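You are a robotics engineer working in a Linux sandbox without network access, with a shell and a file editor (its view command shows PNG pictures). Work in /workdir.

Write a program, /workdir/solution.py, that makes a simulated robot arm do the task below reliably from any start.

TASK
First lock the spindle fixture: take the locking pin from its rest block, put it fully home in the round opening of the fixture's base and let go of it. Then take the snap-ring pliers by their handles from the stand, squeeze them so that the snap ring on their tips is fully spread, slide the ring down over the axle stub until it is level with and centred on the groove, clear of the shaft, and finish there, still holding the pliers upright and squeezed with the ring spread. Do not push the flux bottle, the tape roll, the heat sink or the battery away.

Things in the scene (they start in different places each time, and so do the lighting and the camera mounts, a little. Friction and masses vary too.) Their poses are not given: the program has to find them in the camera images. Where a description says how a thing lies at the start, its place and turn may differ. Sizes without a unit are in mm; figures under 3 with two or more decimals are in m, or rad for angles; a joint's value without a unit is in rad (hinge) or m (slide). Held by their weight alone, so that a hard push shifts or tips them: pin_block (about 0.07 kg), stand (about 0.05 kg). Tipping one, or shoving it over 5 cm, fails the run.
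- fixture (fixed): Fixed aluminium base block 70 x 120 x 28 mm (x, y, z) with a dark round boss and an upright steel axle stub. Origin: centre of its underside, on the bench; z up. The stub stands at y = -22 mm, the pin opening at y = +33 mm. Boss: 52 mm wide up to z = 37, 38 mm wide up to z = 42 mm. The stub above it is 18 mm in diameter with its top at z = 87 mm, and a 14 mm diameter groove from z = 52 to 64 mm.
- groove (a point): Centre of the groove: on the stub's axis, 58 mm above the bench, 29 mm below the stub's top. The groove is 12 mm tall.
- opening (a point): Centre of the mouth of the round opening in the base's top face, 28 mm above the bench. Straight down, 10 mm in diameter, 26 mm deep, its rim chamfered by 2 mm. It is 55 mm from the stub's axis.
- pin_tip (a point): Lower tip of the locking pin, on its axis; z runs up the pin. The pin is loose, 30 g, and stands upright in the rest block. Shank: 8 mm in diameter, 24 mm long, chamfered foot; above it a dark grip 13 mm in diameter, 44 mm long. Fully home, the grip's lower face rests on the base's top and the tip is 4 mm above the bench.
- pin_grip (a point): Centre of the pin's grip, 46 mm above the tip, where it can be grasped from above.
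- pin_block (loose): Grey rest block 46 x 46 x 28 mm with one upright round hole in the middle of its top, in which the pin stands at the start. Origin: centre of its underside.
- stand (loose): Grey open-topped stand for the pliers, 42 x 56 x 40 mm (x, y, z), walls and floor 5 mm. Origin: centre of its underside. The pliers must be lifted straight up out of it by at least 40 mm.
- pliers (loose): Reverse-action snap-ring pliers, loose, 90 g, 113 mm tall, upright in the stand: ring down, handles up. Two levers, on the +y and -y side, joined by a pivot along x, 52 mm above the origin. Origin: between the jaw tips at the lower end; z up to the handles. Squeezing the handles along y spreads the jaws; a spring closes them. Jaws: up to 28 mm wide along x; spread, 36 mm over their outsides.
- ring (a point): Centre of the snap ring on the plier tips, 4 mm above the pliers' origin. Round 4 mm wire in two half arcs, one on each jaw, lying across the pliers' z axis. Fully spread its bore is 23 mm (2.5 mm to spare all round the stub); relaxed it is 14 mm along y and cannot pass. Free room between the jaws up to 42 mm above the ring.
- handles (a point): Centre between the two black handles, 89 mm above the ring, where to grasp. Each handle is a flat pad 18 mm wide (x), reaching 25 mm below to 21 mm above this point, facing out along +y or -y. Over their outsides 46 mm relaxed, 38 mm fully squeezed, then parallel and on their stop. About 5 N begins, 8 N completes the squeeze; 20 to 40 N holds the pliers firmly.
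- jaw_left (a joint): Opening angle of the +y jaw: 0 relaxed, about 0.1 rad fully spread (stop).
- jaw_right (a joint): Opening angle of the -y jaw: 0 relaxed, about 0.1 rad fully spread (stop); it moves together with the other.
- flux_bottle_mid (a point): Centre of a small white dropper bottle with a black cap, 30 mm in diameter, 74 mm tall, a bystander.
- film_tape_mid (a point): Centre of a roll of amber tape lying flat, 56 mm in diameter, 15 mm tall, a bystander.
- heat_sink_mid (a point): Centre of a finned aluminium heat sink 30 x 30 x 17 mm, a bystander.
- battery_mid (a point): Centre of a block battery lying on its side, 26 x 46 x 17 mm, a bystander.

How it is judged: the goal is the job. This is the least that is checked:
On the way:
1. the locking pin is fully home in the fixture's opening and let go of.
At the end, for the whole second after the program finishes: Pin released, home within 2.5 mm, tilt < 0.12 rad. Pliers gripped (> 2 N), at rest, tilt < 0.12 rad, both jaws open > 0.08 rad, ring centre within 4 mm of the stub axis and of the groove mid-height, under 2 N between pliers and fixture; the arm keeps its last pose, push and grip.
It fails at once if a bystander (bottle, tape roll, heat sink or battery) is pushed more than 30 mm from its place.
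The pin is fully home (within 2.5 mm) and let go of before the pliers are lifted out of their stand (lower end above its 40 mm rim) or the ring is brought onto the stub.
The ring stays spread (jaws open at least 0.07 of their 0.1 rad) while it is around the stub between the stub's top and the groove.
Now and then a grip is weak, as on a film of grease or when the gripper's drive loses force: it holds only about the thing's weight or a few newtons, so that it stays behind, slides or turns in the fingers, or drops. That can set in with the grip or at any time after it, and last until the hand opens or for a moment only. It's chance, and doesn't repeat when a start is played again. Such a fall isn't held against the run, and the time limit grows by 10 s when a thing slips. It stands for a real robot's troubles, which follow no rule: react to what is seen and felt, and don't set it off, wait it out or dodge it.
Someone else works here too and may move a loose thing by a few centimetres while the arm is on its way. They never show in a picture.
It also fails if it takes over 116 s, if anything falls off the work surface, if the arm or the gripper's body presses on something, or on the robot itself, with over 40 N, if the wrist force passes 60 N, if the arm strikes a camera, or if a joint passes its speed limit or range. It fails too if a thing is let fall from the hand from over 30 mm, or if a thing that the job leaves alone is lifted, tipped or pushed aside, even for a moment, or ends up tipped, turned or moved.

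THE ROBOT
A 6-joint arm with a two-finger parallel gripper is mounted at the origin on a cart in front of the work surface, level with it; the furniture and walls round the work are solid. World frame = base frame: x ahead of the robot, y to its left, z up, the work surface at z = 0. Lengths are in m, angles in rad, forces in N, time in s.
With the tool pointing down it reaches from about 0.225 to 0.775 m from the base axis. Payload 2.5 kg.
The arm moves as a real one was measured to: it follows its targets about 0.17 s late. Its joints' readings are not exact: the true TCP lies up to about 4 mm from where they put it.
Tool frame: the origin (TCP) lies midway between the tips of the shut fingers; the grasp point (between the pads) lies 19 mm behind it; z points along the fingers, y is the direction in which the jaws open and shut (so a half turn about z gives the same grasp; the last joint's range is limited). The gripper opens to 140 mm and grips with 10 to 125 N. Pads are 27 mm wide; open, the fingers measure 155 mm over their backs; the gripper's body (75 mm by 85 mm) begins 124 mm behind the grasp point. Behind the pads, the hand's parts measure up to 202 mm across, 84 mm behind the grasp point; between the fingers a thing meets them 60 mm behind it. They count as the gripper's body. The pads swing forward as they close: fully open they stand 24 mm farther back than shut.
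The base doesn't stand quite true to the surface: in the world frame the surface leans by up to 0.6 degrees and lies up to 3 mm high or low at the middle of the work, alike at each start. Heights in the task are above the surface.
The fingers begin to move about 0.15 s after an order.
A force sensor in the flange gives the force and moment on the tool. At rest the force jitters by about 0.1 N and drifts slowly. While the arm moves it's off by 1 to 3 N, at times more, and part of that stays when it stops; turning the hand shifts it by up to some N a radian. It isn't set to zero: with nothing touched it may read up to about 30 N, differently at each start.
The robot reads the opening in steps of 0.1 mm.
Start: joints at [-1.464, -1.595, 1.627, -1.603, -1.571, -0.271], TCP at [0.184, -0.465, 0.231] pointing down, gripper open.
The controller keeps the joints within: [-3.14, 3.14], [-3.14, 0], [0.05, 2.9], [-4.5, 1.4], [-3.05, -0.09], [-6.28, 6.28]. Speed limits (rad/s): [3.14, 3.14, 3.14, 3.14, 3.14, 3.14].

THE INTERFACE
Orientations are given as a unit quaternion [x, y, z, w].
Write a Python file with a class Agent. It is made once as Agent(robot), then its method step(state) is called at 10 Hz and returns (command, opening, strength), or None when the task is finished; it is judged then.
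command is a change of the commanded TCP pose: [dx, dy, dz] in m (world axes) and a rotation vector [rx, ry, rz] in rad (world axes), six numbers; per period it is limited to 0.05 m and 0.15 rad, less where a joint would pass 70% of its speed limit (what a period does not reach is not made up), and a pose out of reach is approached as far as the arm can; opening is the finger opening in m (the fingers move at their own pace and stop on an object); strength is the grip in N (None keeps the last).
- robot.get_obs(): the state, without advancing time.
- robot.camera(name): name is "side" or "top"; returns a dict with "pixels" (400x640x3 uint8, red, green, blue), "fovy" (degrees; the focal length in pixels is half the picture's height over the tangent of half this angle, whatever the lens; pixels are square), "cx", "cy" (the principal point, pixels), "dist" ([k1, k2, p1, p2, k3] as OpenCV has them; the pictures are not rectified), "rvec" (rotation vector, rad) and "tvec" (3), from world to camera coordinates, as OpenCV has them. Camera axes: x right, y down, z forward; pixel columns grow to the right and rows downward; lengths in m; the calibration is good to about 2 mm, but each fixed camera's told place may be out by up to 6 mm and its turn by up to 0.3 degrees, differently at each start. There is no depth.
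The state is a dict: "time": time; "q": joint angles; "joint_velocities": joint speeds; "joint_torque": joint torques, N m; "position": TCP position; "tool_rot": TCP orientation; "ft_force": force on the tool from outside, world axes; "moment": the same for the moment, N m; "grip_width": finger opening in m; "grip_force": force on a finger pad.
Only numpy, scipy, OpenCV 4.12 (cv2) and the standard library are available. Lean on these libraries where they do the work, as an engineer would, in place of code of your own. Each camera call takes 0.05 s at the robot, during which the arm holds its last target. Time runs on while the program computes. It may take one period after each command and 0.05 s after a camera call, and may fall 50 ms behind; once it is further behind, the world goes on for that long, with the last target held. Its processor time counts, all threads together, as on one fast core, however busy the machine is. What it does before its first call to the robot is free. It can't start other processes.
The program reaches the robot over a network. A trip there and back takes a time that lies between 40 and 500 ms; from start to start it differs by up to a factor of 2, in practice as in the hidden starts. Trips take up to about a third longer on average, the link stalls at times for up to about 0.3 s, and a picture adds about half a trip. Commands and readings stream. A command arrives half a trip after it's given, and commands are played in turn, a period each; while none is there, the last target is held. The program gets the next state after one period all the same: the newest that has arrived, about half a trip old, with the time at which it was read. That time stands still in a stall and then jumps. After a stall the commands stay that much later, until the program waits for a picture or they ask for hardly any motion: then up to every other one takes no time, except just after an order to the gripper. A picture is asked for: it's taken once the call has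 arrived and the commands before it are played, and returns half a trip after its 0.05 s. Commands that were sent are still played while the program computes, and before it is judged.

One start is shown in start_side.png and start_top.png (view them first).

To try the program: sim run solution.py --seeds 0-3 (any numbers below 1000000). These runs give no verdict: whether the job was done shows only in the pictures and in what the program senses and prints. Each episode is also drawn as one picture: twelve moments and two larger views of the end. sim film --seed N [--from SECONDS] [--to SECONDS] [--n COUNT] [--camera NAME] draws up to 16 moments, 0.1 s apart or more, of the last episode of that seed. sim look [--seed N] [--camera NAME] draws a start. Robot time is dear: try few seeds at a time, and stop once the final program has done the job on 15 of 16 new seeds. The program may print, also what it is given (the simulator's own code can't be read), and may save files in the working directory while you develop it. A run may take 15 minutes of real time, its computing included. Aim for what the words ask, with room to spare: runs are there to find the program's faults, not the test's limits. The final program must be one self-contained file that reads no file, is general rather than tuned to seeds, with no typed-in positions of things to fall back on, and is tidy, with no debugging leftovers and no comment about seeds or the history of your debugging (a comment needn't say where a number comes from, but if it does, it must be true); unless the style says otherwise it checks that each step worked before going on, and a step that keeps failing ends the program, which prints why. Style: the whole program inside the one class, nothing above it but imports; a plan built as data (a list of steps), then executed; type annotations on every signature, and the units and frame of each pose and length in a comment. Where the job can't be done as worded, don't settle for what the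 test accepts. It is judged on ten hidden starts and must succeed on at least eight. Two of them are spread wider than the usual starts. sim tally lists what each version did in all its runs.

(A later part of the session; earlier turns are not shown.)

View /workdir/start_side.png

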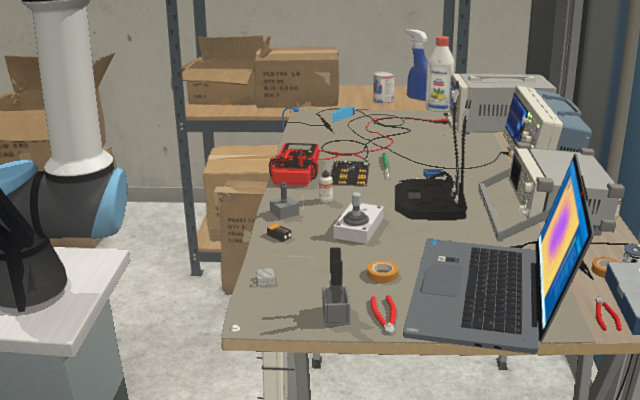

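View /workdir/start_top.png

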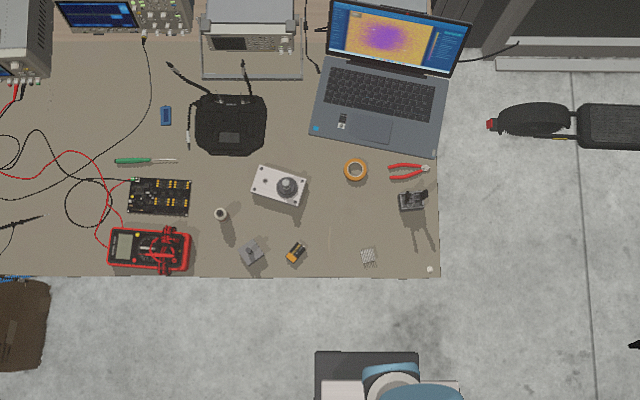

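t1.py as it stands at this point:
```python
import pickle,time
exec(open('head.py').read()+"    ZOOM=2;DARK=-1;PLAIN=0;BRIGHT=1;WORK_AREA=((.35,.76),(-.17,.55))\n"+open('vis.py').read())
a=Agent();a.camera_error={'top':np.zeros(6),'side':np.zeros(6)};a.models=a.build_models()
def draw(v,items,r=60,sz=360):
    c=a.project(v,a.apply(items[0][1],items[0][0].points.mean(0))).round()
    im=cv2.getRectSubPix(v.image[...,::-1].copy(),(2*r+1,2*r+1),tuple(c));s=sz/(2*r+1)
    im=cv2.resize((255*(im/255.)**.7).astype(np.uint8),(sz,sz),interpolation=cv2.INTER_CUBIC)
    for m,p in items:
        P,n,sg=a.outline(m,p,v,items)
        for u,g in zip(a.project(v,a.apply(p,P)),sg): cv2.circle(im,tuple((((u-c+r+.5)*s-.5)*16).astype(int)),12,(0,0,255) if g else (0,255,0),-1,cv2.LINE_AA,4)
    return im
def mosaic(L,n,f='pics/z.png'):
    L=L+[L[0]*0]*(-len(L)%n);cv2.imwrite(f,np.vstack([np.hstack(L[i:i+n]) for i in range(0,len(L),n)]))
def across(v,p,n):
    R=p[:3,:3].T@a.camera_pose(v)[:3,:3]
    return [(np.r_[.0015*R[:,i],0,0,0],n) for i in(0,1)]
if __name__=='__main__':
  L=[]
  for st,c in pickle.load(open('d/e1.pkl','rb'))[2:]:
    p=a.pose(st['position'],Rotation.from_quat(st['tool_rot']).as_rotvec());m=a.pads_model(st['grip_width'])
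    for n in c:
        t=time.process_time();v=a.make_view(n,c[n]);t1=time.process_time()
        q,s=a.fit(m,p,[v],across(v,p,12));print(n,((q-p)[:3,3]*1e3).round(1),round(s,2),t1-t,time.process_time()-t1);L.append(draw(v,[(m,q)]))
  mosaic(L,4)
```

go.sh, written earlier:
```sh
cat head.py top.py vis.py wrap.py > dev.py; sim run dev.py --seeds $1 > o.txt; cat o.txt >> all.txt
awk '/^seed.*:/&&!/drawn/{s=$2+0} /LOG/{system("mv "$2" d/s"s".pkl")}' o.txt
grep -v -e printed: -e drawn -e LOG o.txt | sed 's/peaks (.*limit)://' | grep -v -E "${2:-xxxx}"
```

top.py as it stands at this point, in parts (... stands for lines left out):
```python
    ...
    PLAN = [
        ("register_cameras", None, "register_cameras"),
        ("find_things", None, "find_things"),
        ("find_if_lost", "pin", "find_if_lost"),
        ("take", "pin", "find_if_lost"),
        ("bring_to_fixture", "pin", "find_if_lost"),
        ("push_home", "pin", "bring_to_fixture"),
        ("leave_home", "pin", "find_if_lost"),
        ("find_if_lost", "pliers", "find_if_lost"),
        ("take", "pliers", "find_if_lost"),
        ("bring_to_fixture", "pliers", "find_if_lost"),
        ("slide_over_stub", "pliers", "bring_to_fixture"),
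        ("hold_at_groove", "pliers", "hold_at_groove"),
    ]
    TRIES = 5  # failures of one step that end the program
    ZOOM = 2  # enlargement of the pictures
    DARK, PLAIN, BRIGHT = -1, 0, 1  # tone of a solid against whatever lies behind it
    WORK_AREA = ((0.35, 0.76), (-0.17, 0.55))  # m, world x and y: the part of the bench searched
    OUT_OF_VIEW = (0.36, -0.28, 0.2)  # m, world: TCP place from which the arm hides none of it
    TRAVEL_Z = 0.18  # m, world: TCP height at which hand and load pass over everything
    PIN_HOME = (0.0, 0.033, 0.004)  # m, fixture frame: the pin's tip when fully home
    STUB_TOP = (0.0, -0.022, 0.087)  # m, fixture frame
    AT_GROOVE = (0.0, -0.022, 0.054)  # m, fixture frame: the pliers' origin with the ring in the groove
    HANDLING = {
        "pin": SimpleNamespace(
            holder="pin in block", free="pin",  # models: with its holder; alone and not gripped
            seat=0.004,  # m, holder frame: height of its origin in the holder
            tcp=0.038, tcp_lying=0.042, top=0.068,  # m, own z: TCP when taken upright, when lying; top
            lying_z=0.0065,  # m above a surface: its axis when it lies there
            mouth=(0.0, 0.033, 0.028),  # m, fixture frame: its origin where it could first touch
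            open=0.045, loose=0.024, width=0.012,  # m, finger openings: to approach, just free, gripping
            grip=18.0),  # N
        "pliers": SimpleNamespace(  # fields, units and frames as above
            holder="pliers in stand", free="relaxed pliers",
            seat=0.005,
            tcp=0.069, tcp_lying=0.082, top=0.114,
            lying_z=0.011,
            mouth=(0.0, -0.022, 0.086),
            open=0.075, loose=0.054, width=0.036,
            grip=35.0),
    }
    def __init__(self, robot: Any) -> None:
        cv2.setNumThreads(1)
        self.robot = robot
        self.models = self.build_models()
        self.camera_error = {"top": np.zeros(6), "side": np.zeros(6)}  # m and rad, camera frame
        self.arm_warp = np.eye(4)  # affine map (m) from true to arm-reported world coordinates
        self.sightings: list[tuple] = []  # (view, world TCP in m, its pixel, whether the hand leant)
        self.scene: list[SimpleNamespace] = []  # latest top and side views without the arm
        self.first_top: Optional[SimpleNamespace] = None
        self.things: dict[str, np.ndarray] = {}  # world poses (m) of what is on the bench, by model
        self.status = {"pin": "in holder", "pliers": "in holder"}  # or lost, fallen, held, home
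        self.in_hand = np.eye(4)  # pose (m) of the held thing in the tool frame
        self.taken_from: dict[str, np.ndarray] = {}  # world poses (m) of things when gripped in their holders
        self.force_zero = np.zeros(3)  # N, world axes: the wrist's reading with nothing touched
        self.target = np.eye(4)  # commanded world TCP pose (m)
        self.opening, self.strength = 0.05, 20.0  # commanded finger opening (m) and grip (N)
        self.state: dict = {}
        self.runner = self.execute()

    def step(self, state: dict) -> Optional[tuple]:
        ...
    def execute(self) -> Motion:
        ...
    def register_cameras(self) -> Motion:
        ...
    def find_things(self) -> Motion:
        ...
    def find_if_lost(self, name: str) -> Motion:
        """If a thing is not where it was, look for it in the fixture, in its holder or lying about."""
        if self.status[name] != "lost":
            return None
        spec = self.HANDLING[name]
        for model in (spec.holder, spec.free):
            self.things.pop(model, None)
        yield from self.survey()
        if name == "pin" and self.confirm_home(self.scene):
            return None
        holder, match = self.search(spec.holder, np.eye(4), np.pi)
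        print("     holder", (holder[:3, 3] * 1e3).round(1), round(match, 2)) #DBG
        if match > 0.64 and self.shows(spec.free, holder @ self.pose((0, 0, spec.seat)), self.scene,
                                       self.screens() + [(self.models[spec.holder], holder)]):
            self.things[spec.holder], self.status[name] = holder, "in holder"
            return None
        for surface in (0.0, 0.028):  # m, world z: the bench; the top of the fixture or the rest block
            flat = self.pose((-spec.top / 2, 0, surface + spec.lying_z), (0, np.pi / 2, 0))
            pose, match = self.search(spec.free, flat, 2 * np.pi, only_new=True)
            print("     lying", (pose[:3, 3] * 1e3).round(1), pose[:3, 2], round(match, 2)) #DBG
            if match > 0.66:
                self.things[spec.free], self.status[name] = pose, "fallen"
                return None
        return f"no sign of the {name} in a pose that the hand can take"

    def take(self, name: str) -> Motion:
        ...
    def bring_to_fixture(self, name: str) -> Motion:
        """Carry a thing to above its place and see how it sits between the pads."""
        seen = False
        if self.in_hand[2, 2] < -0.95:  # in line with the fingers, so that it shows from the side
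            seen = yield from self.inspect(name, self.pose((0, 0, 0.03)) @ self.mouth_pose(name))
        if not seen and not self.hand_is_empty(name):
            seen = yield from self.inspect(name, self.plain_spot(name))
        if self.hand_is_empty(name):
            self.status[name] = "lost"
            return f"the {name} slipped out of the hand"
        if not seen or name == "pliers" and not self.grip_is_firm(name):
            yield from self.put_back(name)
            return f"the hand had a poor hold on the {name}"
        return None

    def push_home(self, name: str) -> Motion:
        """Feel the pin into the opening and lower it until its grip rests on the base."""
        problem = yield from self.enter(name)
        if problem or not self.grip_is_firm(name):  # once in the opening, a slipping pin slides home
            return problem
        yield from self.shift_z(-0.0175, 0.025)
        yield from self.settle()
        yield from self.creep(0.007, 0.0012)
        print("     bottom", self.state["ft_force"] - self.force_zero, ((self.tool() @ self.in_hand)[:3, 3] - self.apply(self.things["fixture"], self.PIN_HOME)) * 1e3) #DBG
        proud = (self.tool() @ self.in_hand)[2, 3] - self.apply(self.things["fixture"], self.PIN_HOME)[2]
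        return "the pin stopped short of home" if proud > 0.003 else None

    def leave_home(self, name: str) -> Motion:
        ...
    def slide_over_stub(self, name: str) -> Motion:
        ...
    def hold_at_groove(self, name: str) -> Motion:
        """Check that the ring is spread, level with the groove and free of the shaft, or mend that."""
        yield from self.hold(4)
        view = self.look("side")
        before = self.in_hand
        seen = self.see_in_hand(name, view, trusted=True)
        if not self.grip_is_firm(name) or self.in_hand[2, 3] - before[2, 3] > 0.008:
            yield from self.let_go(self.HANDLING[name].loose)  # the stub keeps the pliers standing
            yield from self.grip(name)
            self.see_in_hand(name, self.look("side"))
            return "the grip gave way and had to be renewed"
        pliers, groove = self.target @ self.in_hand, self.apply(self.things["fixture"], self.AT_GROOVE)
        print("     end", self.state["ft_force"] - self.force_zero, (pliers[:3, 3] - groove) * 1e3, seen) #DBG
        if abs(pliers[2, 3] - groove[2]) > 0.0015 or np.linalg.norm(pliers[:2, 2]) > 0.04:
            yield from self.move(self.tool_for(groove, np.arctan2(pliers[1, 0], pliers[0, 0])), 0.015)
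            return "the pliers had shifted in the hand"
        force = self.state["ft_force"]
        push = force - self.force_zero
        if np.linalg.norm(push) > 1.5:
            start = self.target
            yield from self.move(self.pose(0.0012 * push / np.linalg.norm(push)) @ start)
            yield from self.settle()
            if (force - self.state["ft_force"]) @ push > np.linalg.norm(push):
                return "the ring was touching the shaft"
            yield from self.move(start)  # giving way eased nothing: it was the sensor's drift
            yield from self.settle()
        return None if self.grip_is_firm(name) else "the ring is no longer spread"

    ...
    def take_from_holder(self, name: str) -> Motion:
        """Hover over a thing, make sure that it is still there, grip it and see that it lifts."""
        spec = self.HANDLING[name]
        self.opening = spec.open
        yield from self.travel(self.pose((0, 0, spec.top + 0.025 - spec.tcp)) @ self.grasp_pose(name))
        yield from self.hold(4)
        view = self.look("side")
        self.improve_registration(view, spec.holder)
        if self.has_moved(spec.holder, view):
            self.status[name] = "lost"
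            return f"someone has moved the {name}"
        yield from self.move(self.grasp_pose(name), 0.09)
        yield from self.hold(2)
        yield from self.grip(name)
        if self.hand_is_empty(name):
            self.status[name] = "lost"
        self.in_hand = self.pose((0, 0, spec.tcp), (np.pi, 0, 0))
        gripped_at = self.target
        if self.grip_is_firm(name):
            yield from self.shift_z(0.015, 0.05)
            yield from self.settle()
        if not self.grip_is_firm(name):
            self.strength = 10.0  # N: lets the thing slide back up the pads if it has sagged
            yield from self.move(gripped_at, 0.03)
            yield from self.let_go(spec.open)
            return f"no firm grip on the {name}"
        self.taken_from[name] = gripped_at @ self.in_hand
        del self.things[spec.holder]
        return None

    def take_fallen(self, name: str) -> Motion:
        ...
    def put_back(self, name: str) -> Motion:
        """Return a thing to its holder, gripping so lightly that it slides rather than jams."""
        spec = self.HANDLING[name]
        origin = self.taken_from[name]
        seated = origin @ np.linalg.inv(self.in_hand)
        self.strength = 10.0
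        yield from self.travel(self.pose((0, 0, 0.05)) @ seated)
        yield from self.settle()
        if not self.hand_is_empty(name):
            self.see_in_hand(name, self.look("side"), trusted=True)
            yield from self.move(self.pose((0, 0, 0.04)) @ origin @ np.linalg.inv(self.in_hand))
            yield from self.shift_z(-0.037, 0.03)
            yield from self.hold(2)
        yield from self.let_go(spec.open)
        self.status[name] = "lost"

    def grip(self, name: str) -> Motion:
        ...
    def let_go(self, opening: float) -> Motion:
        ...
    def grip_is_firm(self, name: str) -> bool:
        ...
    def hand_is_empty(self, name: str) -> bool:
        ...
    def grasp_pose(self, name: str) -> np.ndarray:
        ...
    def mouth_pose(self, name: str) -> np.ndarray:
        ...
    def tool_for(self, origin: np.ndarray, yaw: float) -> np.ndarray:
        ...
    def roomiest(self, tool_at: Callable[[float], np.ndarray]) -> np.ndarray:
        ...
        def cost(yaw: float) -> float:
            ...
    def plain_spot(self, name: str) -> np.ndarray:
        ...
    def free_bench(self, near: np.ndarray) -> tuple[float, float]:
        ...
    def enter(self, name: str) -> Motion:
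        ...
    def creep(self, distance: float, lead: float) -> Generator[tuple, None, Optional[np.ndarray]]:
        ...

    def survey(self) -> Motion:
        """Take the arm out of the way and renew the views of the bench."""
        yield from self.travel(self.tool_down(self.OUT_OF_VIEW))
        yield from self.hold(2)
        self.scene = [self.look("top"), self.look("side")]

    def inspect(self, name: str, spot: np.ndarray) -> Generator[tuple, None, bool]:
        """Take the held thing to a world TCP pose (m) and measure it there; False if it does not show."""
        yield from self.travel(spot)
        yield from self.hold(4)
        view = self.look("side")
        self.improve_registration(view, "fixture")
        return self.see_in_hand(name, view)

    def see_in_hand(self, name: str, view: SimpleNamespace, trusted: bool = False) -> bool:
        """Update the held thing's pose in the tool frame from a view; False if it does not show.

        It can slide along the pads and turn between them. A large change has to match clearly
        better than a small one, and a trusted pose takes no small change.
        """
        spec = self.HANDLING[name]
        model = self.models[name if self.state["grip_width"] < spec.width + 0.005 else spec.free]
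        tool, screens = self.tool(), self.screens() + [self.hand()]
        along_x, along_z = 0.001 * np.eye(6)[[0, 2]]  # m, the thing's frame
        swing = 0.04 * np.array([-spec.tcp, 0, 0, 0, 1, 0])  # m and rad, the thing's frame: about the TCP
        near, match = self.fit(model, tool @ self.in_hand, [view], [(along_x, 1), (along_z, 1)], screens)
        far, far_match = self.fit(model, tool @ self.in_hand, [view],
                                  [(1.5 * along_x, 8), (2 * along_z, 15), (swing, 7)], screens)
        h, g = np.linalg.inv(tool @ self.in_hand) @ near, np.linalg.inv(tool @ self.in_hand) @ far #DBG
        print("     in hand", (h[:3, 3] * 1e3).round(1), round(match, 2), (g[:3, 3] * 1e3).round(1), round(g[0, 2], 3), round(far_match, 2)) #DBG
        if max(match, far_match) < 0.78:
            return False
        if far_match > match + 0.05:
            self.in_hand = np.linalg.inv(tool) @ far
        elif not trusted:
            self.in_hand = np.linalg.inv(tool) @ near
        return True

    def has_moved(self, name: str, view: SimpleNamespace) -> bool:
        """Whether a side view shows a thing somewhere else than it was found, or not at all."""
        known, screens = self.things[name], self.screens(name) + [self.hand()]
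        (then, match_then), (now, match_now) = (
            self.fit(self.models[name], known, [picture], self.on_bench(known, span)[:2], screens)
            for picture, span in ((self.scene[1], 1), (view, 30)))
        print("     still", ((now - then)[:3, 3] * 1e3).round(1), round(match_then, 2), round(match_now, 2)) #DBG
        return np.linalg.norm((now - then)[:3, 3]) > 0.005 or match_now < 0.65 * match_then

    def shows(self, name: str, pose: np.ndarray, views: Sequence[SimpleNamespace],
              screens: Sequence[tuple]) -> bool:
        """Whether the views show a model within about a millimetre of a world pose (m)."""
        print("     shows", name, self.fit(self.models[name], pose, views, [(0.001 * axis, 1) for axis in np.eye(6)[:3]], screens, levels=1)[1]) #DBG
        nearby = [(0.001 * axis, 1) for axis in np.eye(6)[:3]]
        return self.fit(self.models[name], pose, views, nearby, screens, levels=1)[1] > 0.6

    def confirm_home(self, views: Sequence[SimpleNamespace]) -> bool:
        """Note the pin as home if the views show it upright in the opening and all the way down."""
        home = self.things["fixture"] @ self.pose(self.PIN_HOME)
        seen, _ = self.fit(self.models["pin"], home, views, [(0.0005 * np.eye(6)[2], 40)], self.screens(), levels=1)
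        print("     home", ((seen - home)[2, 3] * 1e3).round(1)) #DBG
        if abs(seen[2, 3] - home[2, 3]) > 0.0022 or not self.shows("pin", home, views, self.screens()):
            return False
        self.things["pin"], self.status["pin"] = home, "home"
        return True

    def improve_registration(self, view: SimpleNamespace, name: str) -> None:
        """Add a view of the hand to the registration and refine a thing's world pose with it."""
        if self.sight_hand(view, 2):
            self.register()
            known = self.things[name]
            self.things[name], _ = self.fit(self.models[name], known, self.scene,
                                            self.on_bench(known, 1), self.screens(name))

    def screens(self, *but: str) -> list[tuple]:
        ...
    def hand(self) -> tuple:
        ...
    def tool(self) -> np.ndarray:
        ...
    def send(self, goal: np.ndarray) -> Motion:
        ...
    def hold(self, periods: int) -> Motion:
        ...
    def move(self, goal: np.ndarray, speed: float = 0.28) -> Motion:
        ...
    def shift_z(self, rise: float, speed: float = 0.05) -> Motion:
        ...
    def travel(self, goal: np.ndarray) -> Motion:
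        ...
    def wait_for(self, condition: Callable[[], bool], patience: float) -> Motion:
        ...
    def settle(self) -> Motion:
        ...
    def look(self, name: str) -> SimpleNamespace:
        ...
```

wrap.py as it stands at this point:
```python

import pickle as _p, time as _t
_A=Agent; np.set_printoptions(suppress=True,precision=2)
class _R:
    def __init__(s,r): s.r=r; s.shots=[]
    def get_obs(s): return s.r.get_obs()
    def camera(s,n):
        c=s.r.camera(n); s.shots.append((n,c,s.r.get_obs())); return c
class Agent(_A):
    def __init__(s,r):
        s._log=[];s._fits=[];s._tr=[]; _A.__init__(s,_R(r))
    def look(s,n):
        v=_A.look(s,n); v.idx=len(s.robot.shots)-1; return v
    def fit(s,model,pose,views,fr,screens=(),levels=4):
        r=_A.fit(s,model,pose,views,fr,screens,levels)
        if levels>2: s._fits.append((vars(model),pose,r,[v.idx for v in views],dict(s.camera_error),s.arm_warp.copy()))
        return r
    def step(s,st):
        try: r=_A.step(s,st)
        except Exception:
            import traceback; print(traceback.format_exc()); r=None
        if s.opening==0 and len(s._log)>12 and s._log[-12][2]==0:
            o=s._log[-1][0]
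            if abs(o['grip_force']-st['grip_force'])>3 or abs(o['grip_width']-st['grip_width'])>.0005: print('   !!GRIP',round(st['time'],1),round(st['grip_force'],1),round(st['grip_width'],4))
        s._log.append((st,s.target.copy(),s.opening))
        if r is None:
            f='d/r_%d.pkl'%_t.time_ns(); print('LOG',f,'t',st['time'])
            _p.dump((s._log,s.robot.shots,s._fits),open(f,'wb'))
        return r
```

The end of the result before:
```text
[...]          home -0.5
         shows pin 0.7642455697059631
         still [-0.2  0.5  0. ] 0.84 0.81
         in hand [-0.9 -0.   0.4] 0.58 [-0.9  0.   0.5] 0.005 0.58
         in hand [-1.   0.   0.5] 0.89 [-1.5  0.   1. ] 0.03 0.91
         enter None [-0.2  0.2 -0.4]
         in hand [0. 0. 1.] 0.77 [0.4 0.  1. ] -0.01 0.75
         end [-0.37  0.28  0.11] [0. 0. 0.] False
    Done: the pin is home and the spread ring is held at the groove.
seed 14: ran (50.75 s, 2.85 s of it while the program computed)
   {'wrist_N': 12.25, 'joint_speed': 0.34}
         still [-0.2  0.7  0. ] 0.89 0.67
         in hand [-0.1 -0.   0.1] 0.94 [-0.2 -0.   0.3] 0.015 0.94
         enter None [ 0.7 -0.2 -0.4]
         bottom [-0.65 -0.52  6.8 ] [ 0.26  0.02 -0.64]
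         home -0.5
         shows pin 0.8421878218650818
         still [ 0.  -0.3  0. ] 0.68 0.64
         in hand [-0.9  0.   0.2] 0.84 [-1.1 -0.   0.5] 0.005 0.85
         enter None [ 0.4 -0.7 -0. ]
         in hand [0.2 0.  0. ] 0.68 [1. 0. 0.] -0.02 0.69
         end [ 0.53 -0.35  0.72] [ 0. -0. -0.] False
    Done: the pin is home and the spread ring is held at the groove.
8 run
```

```bash
cd /workdir; cat > ed.py <<'E'
class F:
    def __init__(s,f): s.f=f; s.s=open(f).read()
    def rep(s,a,b):
        assert a in s.s,a
        s.s=s.s.replace(a,b); open(s.f,'w').write(s.s)
    def cut(s,a,z,b):
        i=s.s.index(a);j=s.s.index(z,i); s.s=s.s[:i]+b+s.s[j:]; open(s.f,'w').write(s.s)
T=F('top.py');V=F('vis.py');W=F('wrap.py')
E
python3 - <<'E'
from ed import *
T.cut('    def confirm_home','    def improve_reg','''    def confirm_home(self, views: Sequence[SimpleNamespace]) -> bool:
        """Note the pin as home if it was felt or is seen to be, and is not seen standing proud."""
        home = self.things["fixture"] @ self.pose(self.PIN_HOME)
        at_home, *proud = (self.match_at("pin", home @ self.pose((0, 0, rise)), views, self.screens())
                           for rise in (0, *np.arange(0.004, 0.024, 0.003)))  # m, along the pin
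        print("     home", round(at_home, 2), np.round(proud, 2), self.felt_home) #DBG
        if max(proud) > max(at_home + 0.05, 0.8) or not (self.felt_home or at_home > 0.6):
            return False
        self.things["pin"], self.status["pin"] = home, "home"
        return True

''')
T.cut('    def shows','    def confirm_home','''    def match_at(self, name: str, pose: np.ndarray, views: Sequence[SimpleNamespace],
                 screens: Sequence[tuple]) -> float:
        """How well (0..1) the views show a model within a millimetre of a world pose (m)."""
        nearby = [(0.001 * axis, 1) for axis in np.eye(6)[:3]]
        return self.fit(self.models[name], pose, views, nearby, screens, levels=1)[1]

''')
T.cut('        if match > 0.64 and self.shows','            self.things[spec.holder], self','''        inside = self.match_at(spec.free, holder @ self.pose((0, 0, spec.seat)), self.scene,
                               self.screens() + [(self.models[spec.holder], holder)])
        print("     inside", inside) #DBG
        if match > 0.64 and inside > 0.55:
''')
T.rep('''        yield from self.creep(0.007, 0.0012)
''','''        push = yield from self.creep(0.007, 0.0012)
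''')
T.rep('''        return "the pin stopped short''','''        self.felt_home = push is not None and abs(proud) < 0.003 and self.grip_is_firm(name)
        return "the pin stopped short''')
T.rep('''        self.force_zero = np.zeros(3)''','''        self.felt_home = False  # whether the pin came to a firm stop at its full depth
        self.force_zero = np.zeros(3)''')
T.rep("self.mouth_pose(name))\n        if not seen","self.mouth_pose(name), 0.77)\n        if not seen")
T.rep("self.plain_spot(name))","self.plain_spot(name), 0.64)")
T.rep("spot: np.ndarray) -> Generator","spot: np.ndarray, least: float) -> Generator")
T.rep("and measure it there; False if it does not show.","and measure it there (see see_in_hand).")
T.rep("return self.see_in_hand(name, view)","return self.see_in_hand(name, view, least)")
T.cut('    def see_in_hand','        spec = self','''    def see_in_hand(self, name: str, view: SimpleNamespace, least: float) -> bool:
        """Update the held thing's pose in the tool frame from a view; False if it matches below least.

        It can slide along the pads and turn between them. A large change has to match clearly
        better than a small one.
        """
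''')
T.cut('        if max(match, far_match) < 0.78','    def has_moved','''        seen, match = (far, far_match - 0.06) if far_match - 0.06 > match else (near, match)
        if match >= least:
            self.in_hand = np.linalg.inv(tool) @ seen
        return match >= least

''')
T.rep("seen = self.see_in_hand(name, view, trusted=True)","self.see_in_hand(name, view, 0.77)")
T.rep(" * 1e3, seen) #DBG"," * 1e3) #DBG")
T.rep('self.see_in_hand(name, self.look("side"))','self.see_in_hand(name, self.look("side"), 0.6)')
T.rep('trusted=True)','0.7)')
T.rep("> 0.0015 or np","> 0.002 or np")
W.rep("        s._log.append(","""        if DROP and r is not None:
            s._held=getattr(s,'_held',0)+(s.status[DROP[0]]=='held')
            if DROP[1]<=s._held<DROP[1]+DROP[2]: r=(r[0],DROP[3],r[2])
        s._log.append(""")
E
sed -i 's/> dev.py; sim/> dev.py; echo "DROP=${DROP:-None}" >> dev.py; sim/' go.sh
DROP="('pin',17,4,.02)" bash go.sh 20-23 'sight|- done|found'
```

```text
seed 20: ran (91.27 s, 4.17 s of it while the program computed)
   {'wrist_N': 39.31, 'joint_speed': 0.57}
         still [0. 0. 0.] 0.59 0.74
       !!GRIP 21.7 0.0 0.0192
       !!GRIP 21.8 0.0 0.02
       !!GRIP 22.1 0.0 0.0159
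       !!GRIP 22.2 0.0 0.0001
         in hand [ 0.6 -0.  -2.8] 0.33 [ -1.2   0.  -24.6] 0.208 0.33
    23.6 s, bring_to_fixture: the pin slipped out of the hand.
         home 0.41 [0.36 0.34 0.3  0.31 0.27 0.24 0.18] False
         holder [473.7 510.6   4.8] 0.61
         inside 0.4564904123544693
         lying [487.6  -9.    7.6] [-0.23  0.97  0.  ] 0.82
         in hand [-1.8  0.  -0.2] 0.75 [-1.7  0.  -0.5] -0.005 0.74
         enter None [-0.3 -0.3  0.8]
         bottom [-1.97 -0.51  6.19] [ 0.17 -0.2  -0.49]
         home 0.73 [0.66 0.4  0.39 0.37 0.31 0.31 0.27] True
         still [0. 4. 0.] 0.68 0.68
         in hand [-0.6  0.   1.6] 0.6 [-0.6  0.   1.5] -0.005 0.6
         in hand [-0.6 -0.  -0.9] 0.74 [-1.8 -0.   2.3] 0.035 0.73
         enter None [1.1 0.3 0.6]
         in hand [0.  0.  1.5] 0.37 [  4.8   0.  -29.3] -0.035 0.53
         end [0.13 0.34 0.6 ] [ 0.  0. -0.]
    Done: the pin is home and the spread ring is held at the groove.
seed 21: ran (113.43 s, 5.36 s of it while the program computed)
   {'wrist_N': 31.52, 'joint_speed': 0.59}
         still [ 0.  -0.3  0. ] 0.92 0.89
       !!GRIP 21.1 6.1 0.0126
       !!GRIP 21.2 0.0 0.02
       !!GRIP 21.5 0.0 0.0191
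       !!GRIP 21.6 0.0 0.0003
         in hand [2.7 0.  2.7] 0.15 [ 8.4 -0.  13.2] 0.01 0.66
    23.2 s, bring_to_fixture: the pin slipped out of the hand.
         home 0.36 [0.25 0.29 0.26 0.28 0.32 0.33 0.35] False
         holder [545.5 -31.9   1.4] 0.73
         inside 0.38940493762493134
         lying [538.5  72.8   7.1] [-0.02  1.    0.  ] 0.75
       !!GRIP 48.2 4.5 0.0118
       !!GRIP 48.3 5.6 0.0085
       !!GRIP 48.4 0.0 0.0
         in hand [-0.5 -0.   1.5] 0.08 [13.7 -0.  33.4] -0.208 0.06
    52.2 s, bring_to_fixture: the pin slipped out of the hand.
         home 0.36 [0.25 0.29 0.29 0.29 0.32 0.35 0.35] False
         holder [545.3 -31.6   1.5] 0.73
         inside 0.37037278711795807
         lying [594.5 413.    5.4] [-1.   -0.04  0.  ] 0.87
         in hand [-2.1  0.  -1.5] 0.9 [-2.4  0.  -1.5] 0.01 0.89
         enter None [-0.3 -1.1  0. ]
         bottom [-1.89 -2.35  6.06] [ 0.22 -0.28 -0.99]
         home 0.76 [0.61 0.57 0.51 0.43 0.41 0.37 0.44] True
         still [ 0.2 -0.2  0. ] 0.77 0.77
         in hand [-0.5  0.   1.8] 0.52 [-0.5  0.   2.7] 0.01 0.51
         in hand [-0.5 -0.   2. ] 0.86 [-1.3  0.   2. ] 0.03 0.89
         enter None [0.4 0.5 0.5]
         in hand [ 0.4  0.  -0.6] 0.82 [ 0.2 -0.  -0.8] -0.005 0.81
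         end [ 0.7   0.12 -0.25] [ 0.37  0.   -0.62]
    Done: the pin is home and the spread ring is held at the groove.
seed 22: stopped at 31.40 s: the force at the wrist passed 60 N (31.4 s, 3.58 s of it while the program computed)
   {'wrist_N': 66.53, 'joint_speed': 0.43}
         still [-0.2  1.3  0. ] 0.92 0.85
       !!GRIP 17.4 13.4 0.0122
       !!GRIP 17.5 2.2 0.0129
       !!GRIP 17.6 23.6 0.0114
       !!GRIP 20.1 0.0 0.02
       !!GRIP 20.5 0.0 0.0012
       !!GRIP 20.6 0.0 0.0
         in hand [2.8 0.  0.7] 0.14 [ -8.5   0.  -30.5] -0.06 0.28
    21.8 s, bring_to_fixture: the pin slipped out of the hand.
         home 0.39 [0.29 0.3  0.3  0.32 0.32 0.4  0.38] False
         holder [472.8  34.6  -0.2] 0.76
         inside 0.4380447044968605
         lying [536.7 211.2   7.7] [-0.8 -0.6  0. ] 0.67
seed 23: ran (102.84 s, 4.87 s of it while the program computed)
   {'wrist_N': 47.38, 'joint_speed': 0.62}
         still [0. 0. 0.] 0.61 0.61
       !!GRIP 18.0 13.7 0.0118
    19.0 s, take: no firm grip on the pin.
         still [ 0.  -0.3  0. ] 0.61 0.62
       !!GRIP 24.9 14.7 0.0117
    25.9 s, take: no firm grip on the pin.
         still [-0.2  0.   0. ] 0.61 0.61
       !!GRIP 33.5 0.0 0.0141
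       !!GRIP 33.6 0.0 0.02
       !!GRIP 34.0 0.0 0.0022
       !!GRIP 34.1 0.0 0.0
         in hand [-2.8 -0.   0.2] 0.09 [-17.8  -0.  -30.8] 0.169 0.18
    35.3 s, bring_to_fixture: the pin slipped out of the hand.
         home 0.36 [0.23 0.22 0.24 0.28 0.31 0.29 0.28] False
         holder [583.5 420.6  -1. ] 0.72
         inside 0.3619348108768463
         lying [646.8 208.3   7.8] [0.1 1.  0. ] 0.77
         in hand [-1.3  0.  -1. ] 0.92 [-1.5  0.  -1. ] 0.01 0.92
         enter None [-0.5 -0.3 -0. ]
         bottom [-0.83  0.14  6.33] [ 0.42 -0.04 -1.56]
         home 0.94 [0.79 0.71 0.71 0.65 0.58 0.59 0.59] True
         still [ 0.2 -0.5  0. ] 0.8 0.8
         in hand [0.  0.  1.9] 0.32 [12.6  0.  17. ] -0.0 0.27
         in hand [0.7 0.  2. ] 0.79 [ 0.7 -0.   1.5] -0.005 0.81
         enter None [-0.   0.6 -0.4]
         in hand [ 0.2  0.  -1. ] 0.91 [ 0.7  0.  -0.7] -0.015 0.91
         end [0.35 0.59 0.68] [ 0.25  0.   -1.  ]
    Done: the pin is home and the spread ring is held at the groove.
4 run
```

```bash
cd /workdir; grep found o.txt; cat > tr.py <<'E'
import pickle,numpy as np,sys
np.set_printoptions(suppress=True,precision=1)
log,_,_=pickle.load(open('d/s%s.pkl'%sys.argv[1],'rb'));z=log[0][0]['ft_force']
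for st,T,o in log:
  if (float(sys.argv[2])<st['time']<float(sys.argv[3])) if len(sys.argv)>2 else np.linalg.norm(st['ft_force']-z)>20: print(round(st['time'],2),st['position']*1e3,round(T[2,3]*1e3,1),st['ft_force']-z,round(st['grip_force'],1),round(st['grip_width'],4),round(o,3))
E
python3 tr.py 23; echo; python3 tr.py 20; echo; python3 tr.py 21 46.5 48.5; echo; python3 tr.py 23 17.5 19; sim film --seed 22 --from 19.8 --to 31.4 --n 4 --camera top;  cp $(ls -t pics/* | head -1) pics/z.png
```

View /workdir/pics/z.png

```text
         found pliers in stand [607.7 292.2   0. ] -0.38 0.77
         found fixture [490.  120.7   0.8] 0.03 0.92
         found pin in block [465.5 -45.3   1.5] 0.17 0.69
         found pliers in stand [422.5 399.2  -1.6] 0.17 0.77
         found fixture [512.7 197.7   0.5] -0.41 0.92
         found pin in block [545.8 -30.    0.4] 1.4 0.88
         found pliers in stand [529.8 334.1  -1.2] -0.81 0.79
         found fixture [549.9 153.7   0.8] 0.16 0.93
         found pin in block [473.3  34.4   0. ] 0.27 0.89
         found pliers in stand [487.4 -39.6   0.2] 0.18 0.8
         found fixture [515.8 234.5   0.2] -0.39 0.92
         found pin in block [583.8 420.3  -2.4] -0.06 0.71
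18.34 [585.  420.9  54.3] 40.9 [-7.6  1.2 30.9] 16.2 0.0118 0.045
18.43 [585.5 421.   52.9] 40.9 [-6.3  0.7 34.4] 17.0 0.0118 0.045
18.52 [585.9 421.   50.8] 40.9 [-5.8  0.4 37.8] 18.1 0.0118 0.045
18.61 [586.1 421.   49. ] 40.9 [-4.4  0.2 36.8] 18.6 0.0118 0.045
18.74 [586.3 421.   47. ] 40.9 [-5.1 -0.9 39.9] 19.8 0.0118 0.045
18.84 [586.5 421.   46.5] 40.9 [-4.3 -0.1 40. ] 20.0 0.0118 0.045
25.15 [584.5 420.9  55.3] 41.1 [-7.3  0.9 24.2] 16.5 0.0117 0.045
25.23 [585.  421.2  54.6] 41.1 [-6.8  0.4 30.8] 17.4 0.0117 0.045
25.28 [585.4 421.2  53.8] 41.1 [-5.7 -0.8 34.4] 18.0 0.0117 0.045
25.43 [586.1 421.2  50.7] 41.1 [-6.   0.  41.1] 19.8 0.0117 0.045
25.5 [586.3 421.2  49.4] 41.1 [-5.1 -0.8 42. ] 20.4 0.0117 0.045
25.57 [586.4 421.2  48.2] 41.1 [-4.9 -2.2 43.1] 21.0 0.0117 0.045
25.72 [586.7 421.3  47.1] 41.1 [-5.1  0.9 43. ] 21.4 0.0117 0.045
57.66 [520.8  39.8   3.1] 3.4 [-9.3  3.7 21.1] 19.9 0.0114 0.024

35.82 [477.9  31.8   1.2] 3.3 [-10.1   1.7  25.7] 12.6 0.03 0.03
35.92 [478.   31.8   1.2] 3.3 [-11.7   2.   30.7] 15.2 0.03 0.024
36.02 [478.   31.8   1.2] 3.3 [-14.    2.6  34.5] 17.0 0.03 0.018
36.12 [478.   31.8   1.2] 3.3 [-14.5   2.6  36.9] 18.3 0.03 0.012
36.22 [477.9  31.8   1.3] 3.3 [-9.5  1.5 22.9] 11.2 0.03 0.006

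46.62 [561.  410.8   9.9] 12.5 [0.5 0.6 0.1] 0.0 0.024 0.018
46.7 [560.6 410.6  10.6] 12.5 [ 0.2  0.7 -0. ] 0.0 0.024 0.012
46.8 [560.1 410.3  11.4] 12.5 [0.6 0.5 0.4] 0.0 0.024 0.006
46.92 [559.9 410.1  12. ] 12.5 [0.7 1.1 0.1] 0.0 0.024 0.0
47.02 [559.9 410.   12.3] 12.5 [ 0.6  0.3 -0. ] 0.0 0.024 0.0
47.08 [560.  410.   12.4] 12.5 [ 0.6  0.7 -0.2] 0.0 0.024 0.0
47.17 [560.  410.   12.5] 12.5 [ 0.7  0.5 -0.2] 0.0 0.024 0.0
47.32 [560.  410.   12.5] 12.5 [0.8 0.7 0. ] 0.0 0.0156 0.0
47.38 [560.  410.   12.5] 12.5 [ 0.6  0.6 -0. ] 5.1 0.0122 0.0
47.51 [560.  410.   12.6] 14.3 [1.  0.2 0.5] 19.3 0.0107 0.0
47.61 [560.  410.   12.6] 19.7 [0.6 0.4 0.4] 19.3 0.0107 0.0
47.72 [560.  410.   12.6] 28.5 [0.8 0.4 0.2] 9.3 0.0117 0.0
47.82 [560.  410.   12.6] 40.2 [0.9 0.4 0.1] 8.9 0.0118 0.0
47.92 [560.  410.   12.6] 54.4 [0.9 0.3 0.5] 8.9 0.0118 0.0
48.01 [560.  410.   12.6] 70.4 [0.3 0.4 0.1] 8.9 0.0118 0.0
48.09 [560.  410.   12.9] 87.5 [ 0.3  0.2 -0.4] 8.5 0.0118 0.0
48.2 [560.  410.   15.2] 105.0 [ 0.4  0.5 -0. ] 4.5 0.0118 0.0
48.27 [560.1 410.   18.4] 122.1 [0.3 0.2 5.4] 5.6 0.0085 0.0
48.37 [560.1 410.   25.5] 138.1 [ 1.   0.5 -0.7] 0.0 0.0 0.0

17.52 [583.5 420.3  55.8] 53.7 [-3.3  3.9 -0.8] 2.5 0.0128 0.0
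17.6 [583.5 420.3  55.8] 51.2 [-3.3  3.5 -0.8] 2.5 0.0128 0.0
17.74 [583.5 420.3  55.8] 48.4 [-3.7  3.4 -0.8] 2.5 0.0128 0.0
17.83 [583.5 420.3  55.8] 45.5 [-3.6  3.8 -0.3] 2.5 0.0128 0.0
17.86 [583.5 420.3  55.8] 43.1 [-3.4  3.5 -0.8] 2.5 0.0128 0.0
18.04 [583.6 420.3  55.8] 41.4 [-4.1  3.2  2.4] 13.7 0.0118 0.0
18.12 [583.8 420.4  55.6] 40.9 [-5.   2.7  6.5] 14.0 0.0118 0.0
18.22 [584.2 420.5  55.2] 40.9 [-6.   1.4 16.6] 14.8 0.0118 0.045
18.34 [585.  420.9  54.3] 40.9 [-7.6  1.2 30.9] 16.2 0.0118 0.045
18.43 [585.5 421.   52.9] 40.9 [-6.3  0.7 34.4] 17.0 0.0118 0.045
18.52 [585.9 421.   50.8] 40.9 [-5.8  0.4 37.8] 18.1 0.0118 0.045
18.61 [586.1 421.   49. ] 40.9 [-4.4  0.2 36.8] 18.6 0.0118 0.045
18.74 [586.3 421.   47. ] 40.9 [-5.1 -0.9 39.9] 19.8 0.0118 0.045
18.84 [586.5 421.   46.5] 40.9 [-4.3 -0.1 40. ] 20.0 0.0118 0.045
18.94 [583.8 420.3  41.9] 40.9 [-3.8  3.7 -0.5] 0.0 0.032 0.045
picture: /workdir/pics/part_1_22.png
```

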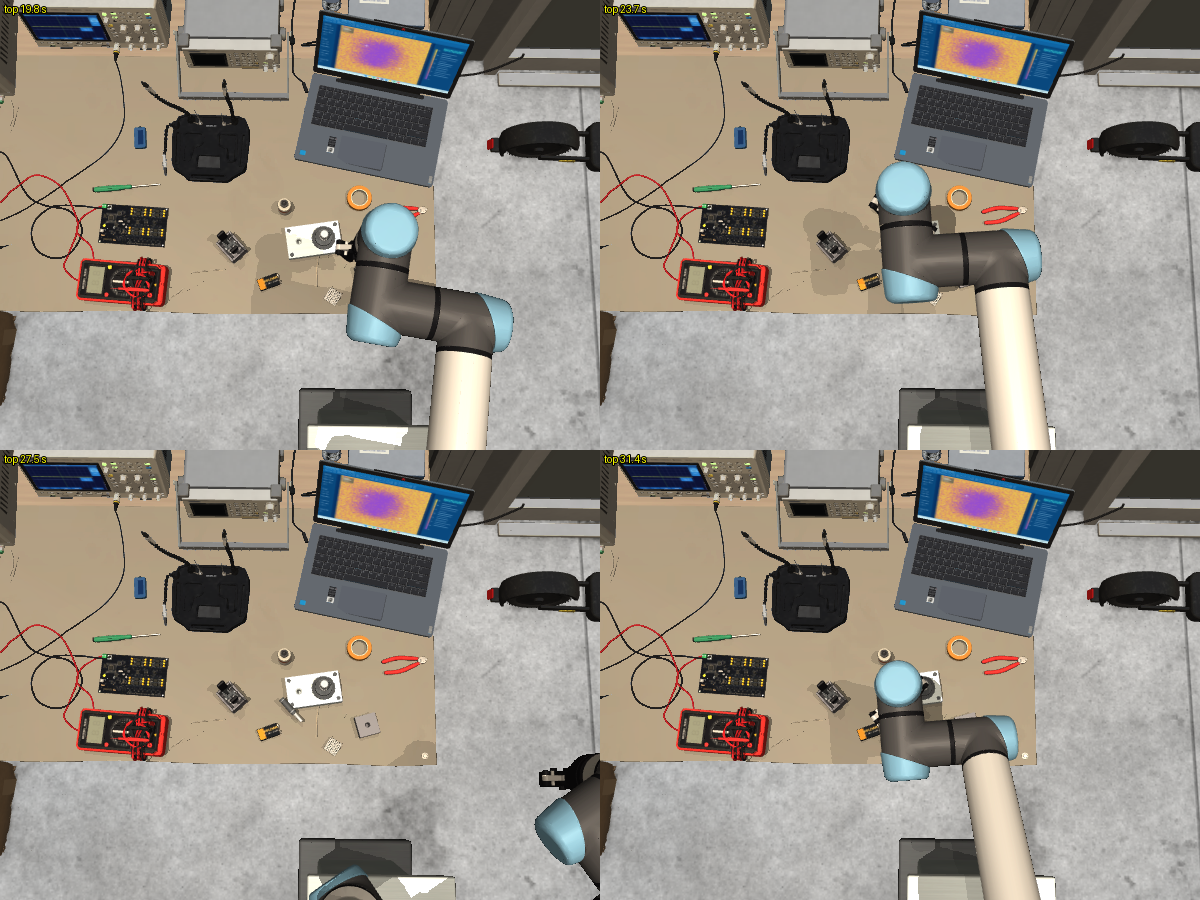

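```bash
cd /workdir; python3 tr.py 23 22.6 25.1 | cut -c1-80; cat > sf.py <<'E'
from t1 import *
import sys
L=[]
for arg in sys.argv[1:]:
    s,ix=arg.split(':')
    log,shots,fits=pickle.load(open('d/s%s.pkl'%s,'rb'))
    for i in (eval('[%s]'%ix) if ix else range(4,len(fits))):
        m,p0,(p,k),idx,ce,w=fits[i];a.camera_error=ce;a.arm_warp=w
        for j in idx:
            im=draw(a.make_view(*shots[j][:2]),[(SimpleNamespace(**m),p)],70,300);cv2.putText(im,'%s:%d %.2f t%.0f'%(s,i,k,shots[j][2]['time']),(3,15),0,.5,(255,0,0),2);L.append(im)
mosaic(L,6)
E
python3 sf.py 20: 23:6
```

View /workdir/pics/z.png

```text
22.64 [583.5 420.5  41.2] 41.1 [-4.3  3.8  0. ] 0.0 0.0381 0.0
22.76 [583.5 420.5  41.1] 41.1 [-4.2  3.8  0. ] 0.0 0.029 0.0
22.85 [583.5 420.5  41.1] 41.1 [-4.3  3.7  0.2] 0.0 0.0246 0.0
22.95 [583.5 420.5  41.1] 41.1 [-3.9  4.  -0.1] 0.0 0.0187 0.0
23.07 [583.6 420.5  41.2] 42.1 [-4.4  3.3  0.5] 19.3 0.0118 0.0
23.16 [583.6 420.6  41.2] 44.9 [-3.9  4.2  0.8] 19.4 0.0118 0.0
23.26 [583.6 420.6  41.2] 48.6 [-4.1  3.8  0.7] 19.4 0.0118 0.0
23.37 [583.6 420.5  41.1] 52.4 [-4.1  4.   0.3] 1.3 0.0129 0.0
23.47 [583.6 420.5  41.1] 55.1 [-3.7  3.8 -0. ] 0.9 0.0129 0.0
23.57 [583.5 420.5  41.2] 56.1 [-4.   4.2 -0.2] 0.9 0.0129 0.0
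23.67 [583.5 420.5  41.7] 56.1 [-3.5  4.  -0.5] 0.9 0.0129 0.0
23.77 [583.5 420.5  43.3] 56.1 [-3.   4.  -0.6] 0.8 0.0129 0.0
23.88 [583.5 420.5  46.5] 56.1 [-3.6  2.5 -0.4] 0.8 0.0129 0.0
23.97 [583.5 420.5  49.7] 56.1 [-3.4  2.4 -0.5] 0.7 0.0129 0.0
24.0 [583.6 420.5  50.8] 56.1 [-3.6  3.2 -0.7] 0.7 0.0129 0.0
24.1 [583.6 420.6  53.6] 56.1 [-4.1  3.  -0.2] 0.9 0.0129 0.0
24.22 [583.6 420.6  55.4] 56.1 [-3.3  3.8 -0.2] 0.9 0.0129 0.0
24.35 [583.6 420.6  56. ] 55.6 [-3.5  3.9 -0.5] 0.9 0.0129 0.0
24.47 [583.5 420.5  56.1] 53.9 [-3.2  3.9 -1.1] 0.9 0.0129 0.0
24.52 [583.5 420.5  56.1] 51.5 [-3.4  3.6 -0.7] 0.9 0.0129 0.0
24.62 [583.5 420.5  56.1] 48.6 [-3.5  3.7 -0.8] 0.9 0.0129 0.0
24.75 [583.5 420.5  56.1] 45.8 [-3.6  3.8 -1. ] 0.9 0.0129 0.0
24.88 [583.6 420.6  56.2] 43.3 [-3.7  3.9 -0.1] 14.7 0.0117 0.0
24.97 [583.7 420.6  56. ] 41.7 [-4.   3.5  3.8] 14.9 0.0117 0.0
25.07 [584.  420.7  55.7] 41.1 [-5.2  2.7 13. ] 15.6 0.0117 0.0
```

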